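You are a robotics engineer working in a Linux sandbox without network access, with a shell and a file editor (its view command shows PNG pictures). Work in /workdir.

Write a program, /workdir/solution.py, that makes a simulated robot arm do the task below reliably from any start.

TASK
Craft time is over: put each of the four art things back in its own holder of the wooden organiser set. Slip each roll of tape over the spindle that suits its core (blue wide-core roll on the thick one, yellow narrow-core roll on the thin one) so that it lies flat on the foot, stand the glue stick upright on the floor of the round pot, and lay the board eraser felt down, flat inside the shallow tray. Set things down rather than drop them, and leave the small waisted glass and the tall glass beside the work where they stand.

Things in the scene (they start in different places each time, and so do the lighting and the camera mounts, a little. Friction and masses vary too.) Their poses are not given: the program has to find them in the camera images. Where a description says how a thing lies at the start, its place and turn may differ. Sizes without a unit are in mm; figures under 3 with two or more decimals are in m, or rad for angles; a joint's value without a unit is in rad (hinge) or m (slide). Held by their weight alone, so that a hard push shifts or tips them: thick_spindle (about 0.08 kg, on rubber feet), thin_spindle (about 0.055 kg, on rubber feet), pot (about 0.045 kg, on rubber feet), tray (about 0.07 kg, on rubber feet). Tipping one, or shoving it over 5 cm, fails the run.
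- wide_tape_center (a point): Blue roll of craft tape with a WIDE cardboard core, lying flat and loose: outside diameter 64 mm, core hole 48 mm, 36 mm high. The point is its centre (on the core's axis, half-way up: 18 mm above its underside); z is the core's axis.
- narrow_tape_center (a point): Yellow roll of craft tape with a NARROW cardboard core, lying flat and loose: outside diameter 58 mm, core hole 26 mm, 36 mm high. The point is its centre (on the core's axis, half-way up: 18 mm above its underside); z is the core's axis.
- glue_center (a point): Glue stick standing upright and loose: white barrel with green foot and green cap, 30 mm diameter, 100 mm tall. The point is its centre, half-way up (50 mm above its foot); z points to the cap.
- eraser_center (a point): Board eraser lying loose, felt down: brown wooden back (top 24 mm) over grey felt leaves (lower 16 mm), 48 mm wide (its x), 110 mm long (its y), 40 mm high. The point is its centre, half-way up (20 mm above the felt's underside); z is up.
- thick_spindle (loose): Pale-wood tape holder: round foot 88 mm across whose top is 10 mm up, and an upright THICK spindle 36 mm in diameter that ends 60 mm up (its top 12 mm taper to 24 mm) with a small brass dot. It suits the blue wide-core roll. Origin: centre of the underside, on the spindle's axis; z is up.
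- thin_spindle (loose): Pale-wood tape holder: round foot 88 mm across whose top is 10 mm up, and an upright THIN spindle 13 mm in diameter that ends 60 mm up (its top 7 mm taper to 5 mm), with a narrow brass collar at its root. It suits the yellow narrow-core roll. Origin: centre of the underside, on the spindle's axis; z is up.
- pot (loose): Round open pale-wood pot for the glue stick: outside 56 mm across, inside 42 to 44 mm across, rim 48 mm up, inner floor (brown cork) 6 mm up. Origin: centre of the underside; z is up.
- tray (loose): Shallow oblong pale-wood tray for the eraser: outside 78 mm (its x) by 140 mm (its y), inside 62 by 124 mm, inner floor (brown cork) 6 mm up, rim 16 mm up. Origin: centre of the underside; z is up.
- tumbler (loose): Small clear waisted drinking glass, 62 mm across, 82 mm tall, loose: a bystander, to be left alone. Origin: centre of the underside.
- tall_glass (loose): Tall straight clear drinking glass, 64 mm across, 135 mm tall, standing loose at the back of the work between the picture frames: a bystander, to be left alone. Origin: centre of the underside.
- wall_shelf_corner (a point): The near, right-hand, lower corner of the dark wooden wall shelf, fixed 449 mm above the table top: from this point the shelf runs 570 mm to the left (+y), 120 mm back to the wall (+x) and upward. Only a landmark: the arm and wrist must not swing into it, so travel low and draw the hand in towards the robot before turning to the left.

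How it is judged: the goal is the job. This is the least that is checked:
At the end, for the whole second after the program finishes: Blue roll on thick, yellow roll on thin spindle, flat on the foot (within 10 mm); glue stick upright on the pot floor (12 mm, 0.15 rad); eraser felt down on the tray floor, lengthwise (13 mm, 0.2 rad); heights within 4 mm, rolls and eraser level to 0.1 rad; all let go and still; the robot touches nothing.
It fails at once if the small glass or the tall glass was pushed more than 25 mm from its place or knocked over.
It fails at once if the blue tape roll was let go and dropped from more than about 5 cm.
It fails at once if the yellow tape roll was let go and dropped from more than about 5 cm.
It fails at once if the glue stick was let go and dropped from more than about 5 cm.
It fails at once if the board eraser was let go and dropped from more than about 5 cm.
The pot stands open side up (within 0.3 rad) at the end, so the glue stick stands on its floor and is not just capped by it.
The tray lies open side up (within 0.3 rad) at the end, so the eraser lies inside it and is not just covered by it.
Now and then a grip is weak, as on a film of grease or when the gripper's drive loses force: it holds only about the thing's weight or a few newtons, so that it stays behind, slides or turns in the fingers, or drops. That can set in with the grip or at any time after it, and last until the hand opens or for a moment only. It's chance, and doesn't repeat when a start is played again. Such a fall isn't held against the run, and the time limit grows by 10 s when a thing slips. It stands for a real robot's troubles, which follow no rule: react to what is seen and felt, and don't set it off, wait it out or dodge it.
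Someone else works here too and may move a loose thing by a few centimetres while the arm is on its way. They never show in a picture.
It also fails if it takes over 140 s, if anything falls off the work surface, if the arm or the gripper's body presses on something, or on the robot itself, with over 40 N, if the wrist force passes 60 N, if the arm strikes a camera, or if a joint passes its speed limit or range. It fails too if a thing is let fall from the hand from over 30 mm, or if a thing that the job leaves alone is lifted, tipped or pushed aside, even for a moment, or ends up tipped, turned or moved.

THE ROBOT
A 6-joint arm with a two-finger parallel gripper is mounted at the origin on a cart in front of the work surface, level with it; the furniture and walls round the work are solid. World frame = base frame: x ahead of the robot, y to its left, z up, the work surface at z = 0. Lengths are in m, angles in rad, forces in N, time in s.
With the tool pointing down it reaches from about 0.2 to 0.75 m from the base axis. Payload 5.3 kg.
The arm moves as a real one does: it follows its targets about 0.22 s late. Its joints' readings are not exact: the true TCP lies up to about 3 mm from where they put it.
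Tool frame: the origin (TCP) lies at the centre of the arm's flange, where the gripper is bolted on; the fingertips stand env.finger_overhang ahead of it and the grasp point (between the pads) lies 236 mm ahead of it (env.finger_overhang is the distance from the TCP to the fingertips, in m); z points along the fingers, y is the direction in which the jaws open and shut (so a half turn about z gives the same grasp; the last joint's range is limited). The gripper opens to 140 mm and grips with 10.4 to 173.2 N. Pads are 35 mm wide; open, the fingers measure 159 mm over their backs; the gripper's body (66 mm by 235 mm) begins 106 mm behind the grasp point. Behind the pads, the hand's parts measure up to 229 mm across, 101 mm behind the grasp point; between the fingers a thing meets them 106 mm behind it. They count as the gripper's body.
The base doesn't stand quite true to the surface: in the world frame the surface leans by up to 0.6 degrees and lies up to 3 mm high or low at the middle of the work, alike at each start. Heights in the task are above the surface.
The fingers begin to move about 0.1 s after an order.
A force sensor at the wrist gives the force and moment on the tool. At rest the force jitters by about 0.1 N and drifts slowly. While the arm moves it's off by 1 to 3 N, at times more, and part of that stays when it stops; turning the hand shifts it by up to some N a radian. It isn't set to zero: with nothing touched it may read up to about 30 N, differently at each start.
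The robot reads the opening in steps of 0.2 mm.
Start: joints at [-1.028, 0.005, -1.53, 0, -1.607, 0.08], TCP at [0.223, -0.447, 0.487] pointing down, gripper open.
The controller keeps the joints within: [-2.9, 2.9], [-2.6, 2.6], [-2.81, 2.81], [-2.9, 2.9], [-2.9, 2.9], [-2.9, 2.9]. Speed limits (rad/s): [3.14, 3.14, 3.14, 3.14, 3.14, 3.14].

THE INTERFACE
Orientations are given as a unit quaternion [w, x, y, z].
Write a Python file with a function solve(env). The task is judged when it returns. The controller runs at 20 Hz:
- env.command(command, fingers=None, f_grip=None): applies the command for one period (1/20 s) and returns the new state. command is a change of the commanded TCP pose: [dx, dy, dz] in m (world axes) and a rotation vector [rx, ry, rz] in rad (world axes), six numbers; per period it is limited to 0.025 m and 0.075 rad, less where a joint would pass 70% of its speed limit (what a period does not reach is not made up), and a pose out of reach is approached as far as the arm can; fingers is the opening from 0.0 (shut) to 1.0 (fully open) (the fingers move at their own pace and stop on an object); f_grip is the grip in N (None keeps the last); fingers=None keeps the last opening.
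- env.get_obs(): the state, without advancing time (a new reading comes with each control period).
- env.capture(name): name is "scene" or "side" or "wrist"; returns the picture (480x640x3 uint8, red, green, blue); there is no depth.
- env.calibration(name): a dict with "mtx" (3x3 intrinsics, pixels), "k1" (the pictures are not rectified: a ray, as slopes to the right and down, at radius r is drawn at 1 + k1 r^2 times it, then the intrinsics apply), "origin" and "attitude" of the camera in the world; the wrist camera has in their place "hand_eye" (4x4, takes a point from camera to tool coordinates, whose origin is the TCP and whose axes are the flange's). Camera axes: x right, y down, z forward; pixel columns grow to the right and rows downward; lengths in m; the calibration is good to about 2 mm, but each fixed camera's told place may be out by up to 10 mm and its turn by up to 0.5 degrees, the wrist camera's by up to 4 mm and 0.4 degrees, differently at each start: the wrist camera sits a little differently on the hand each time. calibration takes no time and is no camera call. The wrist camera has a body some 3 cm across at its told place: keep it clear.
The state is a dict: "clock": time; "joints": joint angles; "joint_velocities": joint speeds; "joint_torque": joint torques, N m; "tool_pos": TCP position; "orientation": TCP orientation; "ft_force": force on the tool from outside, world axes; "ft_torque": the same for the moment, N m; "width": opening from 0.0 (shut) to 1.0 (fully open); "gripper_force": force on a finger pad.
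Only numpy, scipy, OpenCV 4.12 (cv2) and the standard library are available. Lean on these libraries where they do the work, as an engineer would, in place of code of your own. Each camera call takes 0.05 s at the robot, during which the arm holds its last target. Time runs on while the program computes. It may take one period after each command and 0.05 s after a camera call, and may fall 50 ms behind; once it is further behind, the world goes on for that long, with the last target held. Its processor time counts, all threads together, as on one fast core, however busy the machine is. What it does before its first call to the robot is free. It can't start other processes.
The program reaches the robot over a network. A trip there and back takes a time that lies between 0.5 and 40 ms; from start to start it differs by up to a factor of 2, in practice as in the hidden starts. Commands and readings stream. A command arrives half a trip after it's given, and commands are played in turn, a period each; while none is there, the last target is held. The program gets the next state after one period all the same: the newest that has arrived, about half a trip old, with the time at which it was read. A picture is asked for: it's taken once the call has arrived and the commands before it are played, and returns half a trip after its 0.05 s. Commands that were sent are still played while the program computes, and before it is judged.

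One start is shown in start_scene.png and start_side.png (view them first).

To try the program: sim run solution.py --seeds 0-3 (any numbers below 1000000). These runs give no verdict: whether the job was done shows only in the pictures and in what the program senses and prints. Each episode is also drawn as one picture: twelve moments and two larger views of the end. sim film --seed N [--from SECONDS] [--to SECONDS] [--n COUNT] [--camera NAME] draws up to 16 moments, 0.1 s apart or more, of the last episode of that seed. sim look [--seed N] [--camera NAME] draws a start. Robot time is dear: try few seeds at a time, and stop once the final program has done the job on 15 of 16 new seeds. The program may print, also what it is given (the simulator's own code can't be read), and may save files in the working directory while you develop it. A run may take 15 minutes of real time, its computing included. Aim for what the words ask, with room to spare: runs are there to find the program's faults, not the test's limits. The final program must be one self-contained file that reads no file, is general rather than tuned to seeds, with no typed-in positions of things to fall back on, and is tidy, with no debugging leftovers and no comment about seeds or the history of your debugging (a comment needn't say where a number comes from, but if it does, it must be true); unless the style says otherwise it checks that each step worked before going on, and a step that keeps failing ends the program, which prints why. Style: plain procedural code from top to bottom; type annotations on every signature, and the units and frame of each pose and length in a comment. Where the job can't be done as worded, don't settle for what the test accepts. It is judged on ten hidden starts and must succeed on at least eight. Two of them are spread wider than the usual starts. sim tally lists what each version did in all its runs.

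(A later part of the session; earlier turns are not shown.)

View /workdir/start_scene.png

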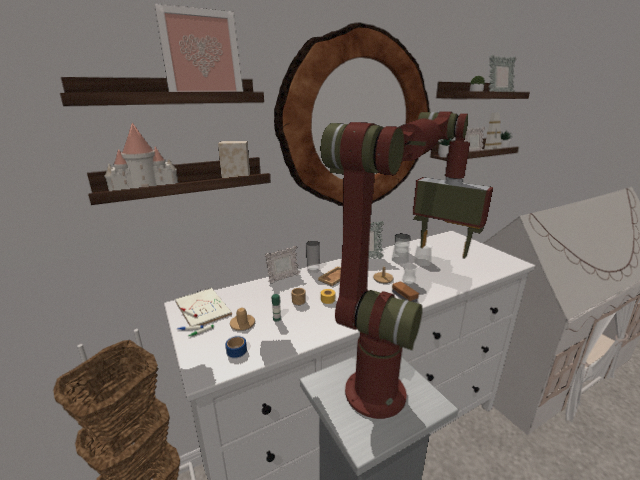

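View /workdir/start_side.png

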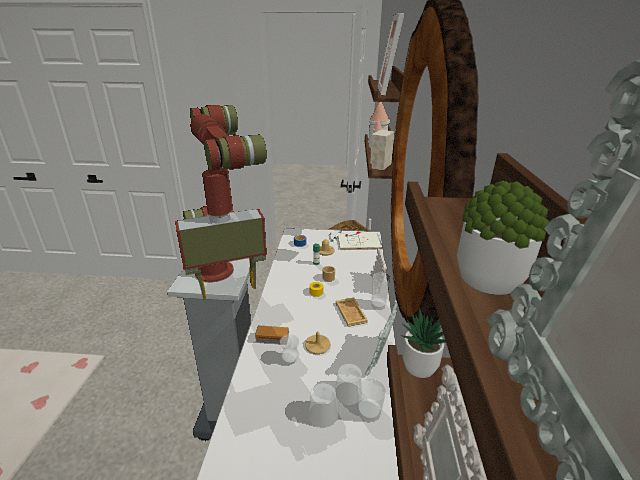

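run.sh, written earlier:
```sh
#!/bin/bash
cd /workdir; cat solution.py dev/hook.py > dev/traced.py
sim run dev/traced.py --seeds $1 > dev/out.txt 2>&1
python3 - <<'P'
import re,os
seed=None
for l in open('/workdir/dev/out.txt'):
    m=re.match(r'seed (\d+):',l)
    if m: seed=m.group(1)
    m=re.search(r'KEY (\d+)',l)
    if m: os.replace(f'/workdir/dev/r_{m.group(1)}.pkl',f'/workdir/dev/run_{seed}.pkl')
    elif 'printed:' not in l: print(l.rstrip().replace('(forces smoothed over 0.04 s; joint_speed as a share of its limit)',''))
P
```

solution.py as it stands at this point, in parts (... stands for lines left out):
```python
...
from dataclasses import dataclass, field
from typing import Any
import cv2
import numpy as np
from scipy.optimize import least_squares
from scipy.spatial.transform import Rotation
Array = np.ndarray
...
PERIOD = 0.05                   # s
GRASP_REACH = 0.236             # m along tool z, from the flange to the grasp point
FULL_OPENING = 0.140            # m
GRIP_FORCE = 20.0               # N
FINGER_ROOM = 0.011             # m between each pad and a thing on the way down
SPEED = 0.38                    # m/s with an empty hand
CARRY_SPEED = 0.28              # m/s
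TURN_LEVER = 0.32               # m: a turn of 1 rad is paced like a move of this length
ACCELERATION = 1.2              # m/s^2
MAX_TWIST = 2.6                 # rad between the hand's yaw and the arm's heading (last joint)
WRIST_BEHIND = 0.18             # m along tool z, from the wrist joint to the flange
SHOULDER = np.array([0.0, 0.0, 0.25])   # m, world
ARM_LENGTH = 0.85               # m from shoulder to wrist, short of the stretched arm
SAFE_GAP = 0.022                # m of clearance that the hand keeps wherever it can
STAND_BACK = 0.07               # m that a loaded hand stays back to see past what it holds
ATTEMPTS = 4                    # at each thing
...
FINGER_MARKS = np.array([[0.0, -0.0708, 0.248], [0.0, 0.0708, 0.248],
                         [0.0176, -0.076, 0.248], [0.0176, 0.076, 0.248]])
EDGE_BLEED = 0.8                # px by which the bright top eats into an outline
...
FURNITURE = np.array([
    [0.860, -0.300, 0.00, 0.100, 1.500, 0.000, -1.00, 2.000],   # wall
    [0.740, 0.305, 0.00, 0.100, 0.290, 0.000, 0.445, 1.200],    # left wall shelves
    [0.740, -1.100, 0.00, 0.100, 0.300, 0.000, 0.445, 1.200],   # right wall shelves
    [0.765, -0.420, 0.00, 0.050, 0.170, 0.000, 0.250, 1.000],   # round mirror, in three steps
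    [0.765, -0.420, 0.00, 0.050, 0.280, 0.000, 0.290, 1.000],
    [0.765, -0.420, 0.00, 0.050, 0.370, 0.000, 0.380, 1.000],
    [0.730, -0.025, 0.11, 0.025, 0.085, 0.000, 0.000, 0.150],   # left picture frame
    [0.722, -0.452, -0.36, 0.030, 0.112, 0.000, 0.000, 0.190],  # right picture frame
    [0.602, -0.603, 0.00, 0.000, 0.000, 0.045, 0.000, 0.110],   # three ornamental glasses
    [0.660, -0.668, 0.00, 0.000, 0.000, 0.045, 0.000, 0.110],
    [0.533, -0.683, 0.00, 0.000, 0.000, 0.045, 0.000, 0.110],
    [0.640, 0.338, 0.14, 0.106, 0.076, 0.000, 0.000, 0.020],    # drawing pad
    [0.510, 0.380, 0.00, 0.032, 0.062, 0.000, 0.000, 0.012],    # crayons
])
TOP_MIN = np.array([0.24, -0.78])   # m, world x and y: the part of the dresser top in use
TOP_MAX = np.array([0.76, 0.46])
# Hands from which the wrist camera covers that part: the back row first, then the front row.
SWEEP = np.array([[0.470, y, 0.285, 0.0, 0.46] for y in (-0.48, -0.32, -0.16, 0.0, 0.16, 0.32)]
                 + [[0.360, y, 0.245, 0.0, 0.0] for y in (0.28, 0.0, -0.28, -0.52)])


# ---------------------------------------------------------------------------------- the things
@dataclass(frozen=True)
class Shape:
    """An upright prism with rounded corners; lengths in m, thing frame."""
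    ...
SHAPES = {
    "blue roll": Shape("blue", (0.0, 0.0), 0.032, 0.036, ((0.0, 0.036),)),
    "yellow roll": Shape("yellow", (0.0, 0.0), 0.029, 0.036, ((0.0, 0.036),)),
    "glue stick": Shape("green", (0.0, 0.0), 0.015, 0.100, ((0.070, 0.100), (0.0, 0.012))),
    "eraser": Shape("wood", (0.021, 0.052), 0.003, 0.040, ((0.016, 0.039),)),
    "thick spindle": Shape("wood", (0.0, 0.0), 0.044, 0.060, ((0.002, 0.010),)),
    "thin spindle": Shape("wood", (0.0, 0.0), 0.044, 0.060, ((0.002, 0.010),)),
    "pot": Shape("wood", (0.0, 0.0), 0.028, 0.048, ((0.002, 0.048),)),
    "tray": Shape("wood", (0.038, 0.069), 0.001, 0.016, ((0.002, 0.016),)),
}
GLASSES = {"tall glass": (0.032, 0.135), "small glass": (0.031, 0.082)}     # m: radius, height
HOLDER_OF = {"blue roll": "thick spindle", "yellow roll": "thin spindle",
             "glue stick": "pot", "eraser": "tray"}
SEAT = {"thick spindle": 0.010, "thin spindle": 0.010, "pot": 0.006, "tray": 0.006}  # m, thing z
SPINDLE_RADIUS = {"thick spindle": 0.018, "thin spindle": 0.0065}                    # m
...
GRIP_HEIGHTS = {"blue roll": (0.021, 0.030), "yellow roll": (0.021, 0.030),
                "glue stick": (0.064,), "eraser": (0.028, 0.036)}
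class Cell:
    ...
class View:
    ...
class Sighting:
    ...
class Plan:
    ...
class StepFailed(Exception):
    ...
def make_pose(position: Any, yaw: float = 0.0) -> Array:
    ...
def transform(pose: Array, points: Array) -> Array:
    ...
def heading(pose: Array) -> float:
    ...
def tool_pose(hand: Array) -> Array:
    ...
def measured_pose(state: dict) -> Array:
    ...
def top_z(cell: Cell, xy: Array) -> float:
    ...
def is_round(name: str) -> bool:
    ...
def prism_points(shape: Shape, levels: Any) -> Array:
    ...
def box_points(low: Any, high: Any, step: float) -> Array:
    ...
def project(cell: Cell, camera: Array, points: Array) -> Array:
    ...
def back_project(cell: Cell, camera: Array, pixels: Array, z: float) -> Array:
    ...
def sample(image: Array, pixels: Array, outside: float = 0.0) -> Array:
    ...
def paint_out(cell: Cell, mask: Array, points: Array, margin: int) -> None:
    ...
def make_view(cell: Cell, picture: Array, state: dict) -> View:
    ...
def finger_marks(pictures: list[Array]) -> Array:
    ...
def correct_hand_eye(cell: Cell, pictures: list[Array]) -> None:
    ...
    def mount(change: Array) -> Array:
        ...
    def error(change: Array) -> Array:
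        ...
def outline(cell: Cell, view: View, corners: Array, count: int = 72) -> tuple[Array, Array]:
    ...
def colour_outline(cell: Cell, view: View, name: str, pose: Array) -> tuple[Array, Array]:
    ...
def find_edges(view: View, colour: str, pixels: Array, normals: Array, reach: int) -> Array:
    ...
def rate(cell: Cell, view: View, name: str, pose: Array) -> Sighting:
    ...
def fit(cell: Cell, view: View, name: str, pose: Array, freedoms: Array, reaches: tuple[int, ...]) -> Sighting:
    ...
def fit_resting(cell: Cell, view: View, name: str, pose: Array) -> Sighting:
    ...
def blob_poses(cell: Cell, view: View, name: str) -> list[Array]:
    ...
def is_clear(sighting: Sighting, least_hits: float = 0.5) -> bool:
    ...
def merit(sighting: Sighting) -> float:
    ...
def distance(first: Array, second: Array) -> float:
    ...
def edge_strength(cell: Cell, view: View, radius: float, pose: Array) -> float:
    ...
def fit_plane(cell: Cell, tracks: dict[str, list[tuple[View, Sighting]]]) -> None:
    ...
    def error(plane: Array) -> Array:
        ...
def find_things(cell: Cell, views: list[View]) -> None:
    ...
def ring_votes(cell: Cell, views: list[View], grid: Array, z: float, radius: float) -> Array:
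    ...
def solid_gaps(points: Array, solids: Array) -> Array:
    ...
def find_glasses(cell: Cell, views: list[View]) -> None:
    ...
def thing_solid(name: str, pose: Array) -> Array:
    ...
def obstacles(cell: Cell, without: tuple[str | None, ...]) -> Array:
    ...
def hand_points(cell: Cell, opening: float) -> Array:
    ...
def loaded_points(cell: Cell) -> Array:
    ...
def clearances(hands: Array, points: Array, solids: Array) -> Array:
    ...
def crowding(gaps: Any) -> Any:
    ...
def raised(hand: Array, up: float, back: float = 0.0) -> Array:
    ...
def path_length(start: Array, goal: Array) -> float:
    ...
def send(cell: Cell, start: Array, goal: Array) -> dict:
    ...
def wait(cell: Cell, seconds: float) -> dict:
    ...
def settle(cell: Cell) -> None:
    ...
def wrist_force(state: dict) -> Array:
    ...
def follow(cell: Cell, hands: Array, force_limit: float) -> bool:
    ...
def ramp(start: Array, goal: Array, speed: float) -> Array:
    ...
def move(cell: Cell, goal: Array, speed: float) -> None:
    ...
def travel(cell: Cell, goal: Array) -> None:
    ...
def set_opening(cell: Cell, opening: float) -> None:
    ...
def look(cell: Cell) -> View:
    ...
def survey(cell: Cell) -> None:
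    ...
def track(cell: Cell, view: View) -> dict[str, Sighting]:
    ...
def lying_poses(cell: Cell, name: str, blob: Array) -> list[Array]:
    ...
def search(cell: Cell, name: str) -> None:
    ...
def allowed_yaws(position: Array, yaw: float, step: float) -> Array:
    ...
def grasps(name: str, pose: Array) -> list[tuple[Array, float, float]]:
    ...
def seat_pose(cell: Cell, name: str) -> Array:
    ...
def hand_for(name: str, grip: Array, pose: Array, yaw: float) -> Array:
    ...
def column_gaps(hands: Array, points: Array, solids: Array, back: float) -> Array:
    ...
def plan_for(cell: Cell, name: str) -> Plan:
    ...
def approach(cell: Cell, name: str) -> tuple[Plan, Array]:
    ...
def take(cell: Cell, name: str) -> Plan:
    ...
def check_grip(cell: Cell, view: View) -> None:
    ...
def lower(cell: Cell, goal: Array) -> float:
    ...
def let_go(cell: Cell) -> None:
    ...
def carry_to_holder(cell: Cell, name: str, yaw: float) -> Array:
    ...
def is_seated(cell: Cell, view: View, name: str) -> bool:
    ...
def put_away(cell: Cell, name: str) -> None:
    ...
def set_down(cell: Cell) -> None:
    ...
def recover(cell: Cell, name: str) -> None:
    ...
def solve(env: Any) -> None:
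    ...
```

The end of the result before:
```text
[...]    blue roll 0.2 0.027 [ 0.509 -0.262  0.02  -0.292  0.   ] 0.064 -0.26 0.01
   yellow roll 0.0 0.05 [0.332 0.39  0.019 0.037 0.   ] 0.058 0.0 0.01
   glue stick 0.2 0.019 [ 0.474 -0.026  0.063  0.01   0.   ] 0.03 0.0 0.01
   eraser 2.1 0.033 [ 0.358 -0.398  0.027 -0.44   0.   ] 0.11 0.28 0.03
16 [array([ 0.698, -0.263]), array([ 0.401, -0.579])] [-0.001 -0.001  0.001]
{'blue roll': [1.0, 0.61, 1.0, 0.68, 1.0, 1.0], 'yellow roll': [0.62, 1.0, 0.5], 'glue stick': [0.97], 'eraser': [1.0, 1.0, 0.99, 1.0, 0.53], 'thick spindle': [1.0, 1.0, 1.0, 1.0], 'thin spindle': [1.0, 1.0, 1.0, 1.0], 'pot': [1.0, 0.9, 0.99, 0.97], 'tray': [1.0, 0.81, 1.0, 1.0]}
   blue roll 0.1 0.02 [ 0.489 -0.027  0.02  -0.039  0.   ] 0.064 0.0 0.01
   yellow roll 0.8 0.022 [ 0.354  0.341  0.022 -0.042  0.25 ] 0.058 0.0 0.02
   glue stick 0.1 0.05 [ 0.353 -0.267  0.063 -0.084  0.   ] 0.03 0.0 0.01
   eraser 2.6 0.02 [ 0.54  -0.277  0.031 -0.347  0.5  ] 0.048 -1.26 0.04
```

```bash
cd /workdir; sed -i 's/(0.28, 0.0, -0.28, -0.52)/(0.34, 0.12, -0.10, -0.32, -0.54)/' solution.py; dev/run.sh 0-1; python3 -c "
import pickle
for s in (0,): print('\n'.join(pickle.load(open(f'dev/run_{s}.pkl','rb'))['ev']))"
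```

```text
seed 0: ran (88.14 s, 1.78 s of it while the program computed)
  peaks : {'wrist_N': 10.85, 'joint_speed': 0.36}
     24.7 #16 the yellow roll slid in the fingers; trying again
     31.4 #17   found yellow roll [ 0.4101 -0.4396  0.0001] up [0. 0. 1.]
     36.7 #21 the yellow roll slid in the fingers; trying again
     37.3 #21 while setting it down, the yellow roll slipped out of the fingers
     39.4 #22   found yellow roll [ 0.4068 -0.4509  0.0001] up [0. 0. 1.]
     50.2 #29 the yellow roll is in its holder
     62.0 #36 the blue roll is in its holder
     74.6 #43 the glue stick is in its holder
     86.7 #50 the eraser is in its holder
    yell gap27 p0.00 dz-3.4 yell gap27 p0.00 yell gap22 p0.00 dz0.6 off0.6 | blue gap17 p0.00 dz0.6 off1.5 | glue gap38 p0.25 dz0.6 off2.0 | eras gap12 p0.50 dz1.0
seed 1: ran (76.09 s, 1.55 s of it while the program computed)
  peaks : {'wrist_N': 9.19, 'joint_speed': 0.37}
     29.8 #17 the blue roll is in its holder
     43.1 #24 the yellow roll is in its holder
     48.2 #27 the glue stick is not seen between the fingers; trying again
     50.5 #28   found glue stick [ 0.3943 -0.2495 -0.0019] up [0. 0. 1.]
     61.6 #35 the glue stick is in its holder
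     74.7 #42 the eraser is in its holder
    blue gap20 p0.00 dz-6.0 off2.0 | yell gap26 p0.00 dz1.0 off1.0 | glue gap19 p0.00 glue gap47 p0.25 dz1.0 off3.1 | eras gap32 p0.00 dz1.0
seed 0 drawn, picture: /workdir/pics/film_12_0.png
seed 1 drawn, picture: /workdir/pics/film_12_1.png
2 run
 15.4 #10 survey [-0.0021  0.0017 -0.0033] [array([ 0.635 , -0.1125]), array([ 0.3925, -0.5813])] {'blue roll': array([ 0.519, -0.139]), 'yellow roll': array([ 0.506, -0.306]), 'glue stick': array([0.442, 0.336]), 'eraser': array([0.429, 0.111]), 'thick spindle': array([0.544, 0.033]), 'thin spindle': array([ 0.49 , -0.499]), 'pot': array([0.576, 0.133]), 'tray': array([ 0.671, -0.24 ])}
 18.3 #11 track {'blue roll': '[ 516.1 -140.    -0.7] h1.00 g0.00 m0.00', 'yellow roll': '[ 506.5 -305.4   -0.2] h1.00 g0.00 m0.00', 'thin spindle': '[ 490.8 -501.     0.4] h0.60 g0.00 m0.04', 'tray': '[ 669.7 -239.2   -0.1] h0.44 g0.00 m0.00'}
 19.2 #12 track {'blue roll': '[ 515.8 -140.5   -0.7] h1.00 g0.00 m0.00', 'yellow roll': '[ 506.3 -305.8   -0.2] h1.00 g0.00 m0.00', 'thin spindle': '[ 490.6 -501.4    0.4] h0.44 g0.00 m0.00', 'tray': '[ 669.3 -239.8   -0.1] h0.42 g0.00 m0.00'}
 19.2 #12 plan yellow roll Plan(cost=np.float64(0.00036911412708473534), gap=np.float32(0.027435869), pick=array([ 0.5064, -0.3064,  0.0208,  0.0004,  0.    ]), span=np.float64(0.058), place_yaw=np.float64(0.0))
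 22.2 #14 grip yellow roll [ -0.8  -0.  257.5] [ 505.2 -306.    23.4] h0.58 g0.00 m0.03 w58.3
 23.8 #15 grip yellow roll [ -0.8  -0.  257.5] [ 421.  -501.2   91.1] h0.58 g0.00 m0.03 w58.3
 23.8 #15 track {'thin spindle': '[ 489.9 -500.2    0.4] h1.00 g0.00 m0.00'}
 24.7 #16 grip yellow roll [ -0.8  -0.  257.5] [ 489.1 -500.9   86. ] h0.26 g0.01 m0.31 w58.3
 28.7 #16 lower -0.003360000000000002
 31.4 #17 track {'blue roll': '[ 516.4 -138.1   -0.7] h0.64 g0.00 m0.00', 'thin spindle': '[ 490.6 -499.9    0.4] h1.00 g0.00 m0.00'}
 32.8 #18 track {'thin spindle': '[ 490.6 -500.     0.4] h1.00 g0.00 m0.00', 'yellow roll': '[ 410.6 -439.9    0.1] h1.00 g0.00 m0.00'}
 33.7 #19 track {'thin spindle': '[ 490.2 -500.     0.4] h1.00 g0.00 m0.00', 'yellow roll': '[ 410.3 -440.     0.1] h1.00 g0.00 m0.00'}
 33.7 #19 plan yellow roll Plan(cost=np.float64(0.16889461369757153), gap=np.float32(0.027442068), pick=array([ 0.4101, -0.4396,  0.0211, -0.1689,  0.    ]), span=np.float64(0.058), place_yaw=np.float64(0.0))
 36.7 #21 grip yellow roll [ -0.5  -0.1 257.5] [ 409.8 -439.6   23.6] h0.06 g0.22 m0.29 w56.4
 39.4 #22 track {'blue roll': '[ 516.2 -138.3   -0.7] h0.65 g0.00 m0.00', 'thin spindle': '[ 490.5 -499.9    0.4] h1.00 g0.00 m0.00'}
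 40.7 #23 track {'thin spindle': '[ 490.4 -500.1    0.4] h1.00 g0.00 m0.00', 'yellow roll': '[ 407.3 -451.1    0.1] h1.00 g0.00 m0.00'}
 41.6 #24 track {'thin spindle': '[ 490.  -500.     0.4] h1.00 g0.00 m0.00', 'yellow roll': '[ 407.  -450.9    0.1] h1.00 g0.00 m0.00'}
 41.6 #24 plan yellow roll Plan(cost=np.float64(0.0034797844030263203), gap=np.float32(0.021923468), pick=array([ 0.4068, -0.4509,  0.0211, -0.0034,  0.    ]), span=np.float64(0.058), place_yaw=np.float64(0.0))
 44.6 #26 grip yellow roll [ -0.5  -0.  257.5] [ 406.4 -450.9   24.1] h0.60 g0.00 m0.01 w58.0
 45.7 #27 grip yellow roll [ -0.5  -0.  257.5] [ 420.3 -499.8   91.3] h0.60 g0.00 m0.01 w58.0
 45.7 #27 track {'thin spindle': '[ 489.8 -500.3    0.4] h1.00 g0.00 m0.00'}
 46.7 #28 grip yellow roll [ -0.5  -0.  257.5] [ 489.2 -500.9   86.1] h0.57 g0.01 m0.03 w58.0
 46.7 #28 track {'thin spindle': '[ 489.8 -500.5    0.4] h0.60 g0.00 m0.00'}
 49.0 #28 lower 0.0005999999999999964
 50.2 #29 track {'thin spindle': '[ 489.4 -500.6    0.4] h0.85 g0.10 m0.06'}
 50.2 #29 seated yellow roll True [ 489.7 -500.1   10.4] h1.00 g0.00 m0.00 0.0006493330286114192
 52.1 #30 track {'blue roll': '[ 517.5 -140.1   -0.7] h1.00 g0.00 m0.00', 'thick spindle': '[541.9  33.2  -1.2] h0.92 g0.07 m0.01', 'tray': '[ 669.8 -239.7   -0.1] h0.49 g0.00 m0.00'}
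 53.0 #31 track {'blue roll': '[ 517.4 -140.8   -0.7] h1.00 g0.00 m0.00', 'thick spindle': '[541.7  32.7  -1.2] h0.82 g0.12 m0.00'}
 53.0 #31 plan blue roll Plan(cost=np.float64(0.6135923111531165), gap=np.float32(0.016658567), pick=array([ 0.5162, -0.1383,  0.0203, -0.043 ,  0.    ]), span=np.float64(0.064), place_yaw=np.float64(0.0))
 56.0 #33 grip blue roll [ -0.5   0.  257.5] [ 516.6 -141.1   23. ] h0.61 g0.00 m0.00 w62.7
 57.4 #34 grip blue roll [ -0.5   0.  257.5] [472.2  31.8  89.3] h0.61 g0.00 m0.00 w62.7
 57.4 #34 track {'eraser': '[427.8 108.6  -1.7] h0.64 g0.00 m0.00', 'thick spindle': '[543.2  32.1  -1.2] h1.00 g0.00 m0.00', 'pot': '[574.8 132.5  -1.5] h1.00 g0.00 m0.00'}
 58.5 #35 grip blue roll [ -0.5   0.  257.5] [542.6  32.1  84.4] h0.61 g0.00 m0.00 w62.7
 58.5 #35 track {'thick spindle': '[542.9  31.2  -1.2] h0.58 g0.00 m0.00', 'pot': '[574.3 131.5  -1.5] h1.00 g0.00 m0.00'}
 60.7 #35 lower 0.0005999999999999998
 62.0 #36 track {'thick spindle': '[542.5  31.1  -1.2] h0.82 g0.00 m0.18', 'pot': '[573.8 131.8  -1.5] h1.00 g0.00 m0.00'}
 62.0 #36 seated blue roll True [543.1  32.4   8.8] h1.00 g0.00 m0.00 0.0015088596598260395
 64.0 #37 track {'glue stick': '[443.2 336.4  -2.4] h1.00 g0.00 m0.00', 'eraser': '[430.3 109.1  -1.7] h0.62 g0.00 m0.00', 'pot': '[576.7 131.   -1.5] h0.76 g0.00 m0.03'}
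 64.8 #38 track {'glue stick': '[443.2 336.   -2.4] h1.00 g0.00 m0.00', 'pot': '[576.7 130.2  -1.6] h0.53 g0.00 m0.00'}
 64.8 #38 plan glue stick Plan(cost=np.float64(0.7847370810782869), gap=np.float32(0.03751521), pick=array([0.4418, 0.3364, 0.0636, 0.0347, 0.25  ]), span=np.float64(0.03), place_yaw=np.float64(0.0))
 68.1 #40 grip glue stick [-16.3   0.1 300.5] [443.8 335.1  21.9] h0.35 g0.00 m0.03 w29.0
 70.0 #41 grip glue stick [-16.3   0.1 300.5] [506.4 130.4  77.4] h0.36 g0.00 m0.03 w29.0
 70.0 #41 track {'pot': '[575.4 131.2  -1.5] h1.00 g0.00 m0.00'}
 71.0 #42 grip glue stick [-16.3   0.1 300.5] [574.8 130.8  72.1] h0.38 g0.00 m0.01 w29.0
 71.0 #42 track {'thick spindle': '[543.6  30.5  -1.2] h0.51 g0.00 m0.07'}
 73.2 #42 lower 0.0006000000000000033
 74.6 #43 track {'thick spindle': '[543.4  30.7  -1.3] h0.62 g0.00 m0.04', 'pot': '[574.3 130.5  -1.5] h0.85 g0.00 m0.15'}
 74.6 #43 seated glue stick True [575.8 131.9   4.5] h1.00 g0.00 m0.00 0.0020281670970351408
 76.3 #44 track {'eraser': '[429.  108.5  -1.7] h1.00 g0.00 m0.00', 'pot': '[577.9 131.4  -1.5] h0.82 g0.00 m0.18'}
 77.3 #45 track {'eraser': '[429.  108.5  -1.7] h1.00 g0.00 m0.00', 'thick spindle': '[545.4  30.4  -1.1] h0.65 g0.18 m0.11', 'pot': '[578.3 131.1  -1.5] h0.82 g0.00 m0.18'}
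 77.3 #45 plan eraser Plan(cost=np.float64(6.272729172366238), gap=np.float32(0.012246534), pick=array([0.4303, 0.1091, 0.0381, 0.4273, 0.5   ]), span=np.float64(0.11), place_yaw=np.float64(0.2285886799500152))
 80.2 #47 grip eraser [-19.3  -0.  271.4] [428.8 108.6  22.5] h0.71 g0.00 m0.00 w109.7
 82.9 #48 grip eraser [-19.3  -0.  271.4] [ 602.3 -256.    47.6] h0.38 g0.32 m0.00 w109.7
 82.9 #48 track {'tray': '[ 669.1 -241.6   -0.1] h0.64 g0.00 m0.00'}
 83.9 #49 grip eraser [-19.3  -0.  271.4] [ 668.5 -241.7   41.2] h0.03 g0.67 m0.00 w109.7
 83.9 #49 track {'tray': '[ 669.3 -242.4   -0.1] h0.68 g0.00 m0.00'}
 85.6 #49 lower 0.0010399999999999993
 86.7 #50 track {'tray': '[ 669.  -242.6   -0.1] h0.86 g0.00 m0.00'}
 86.7 #50 seated eraser True [ 681.1 -245.9    5.9] h0.49 g0.50 m0.01 0.012508251273885147
```

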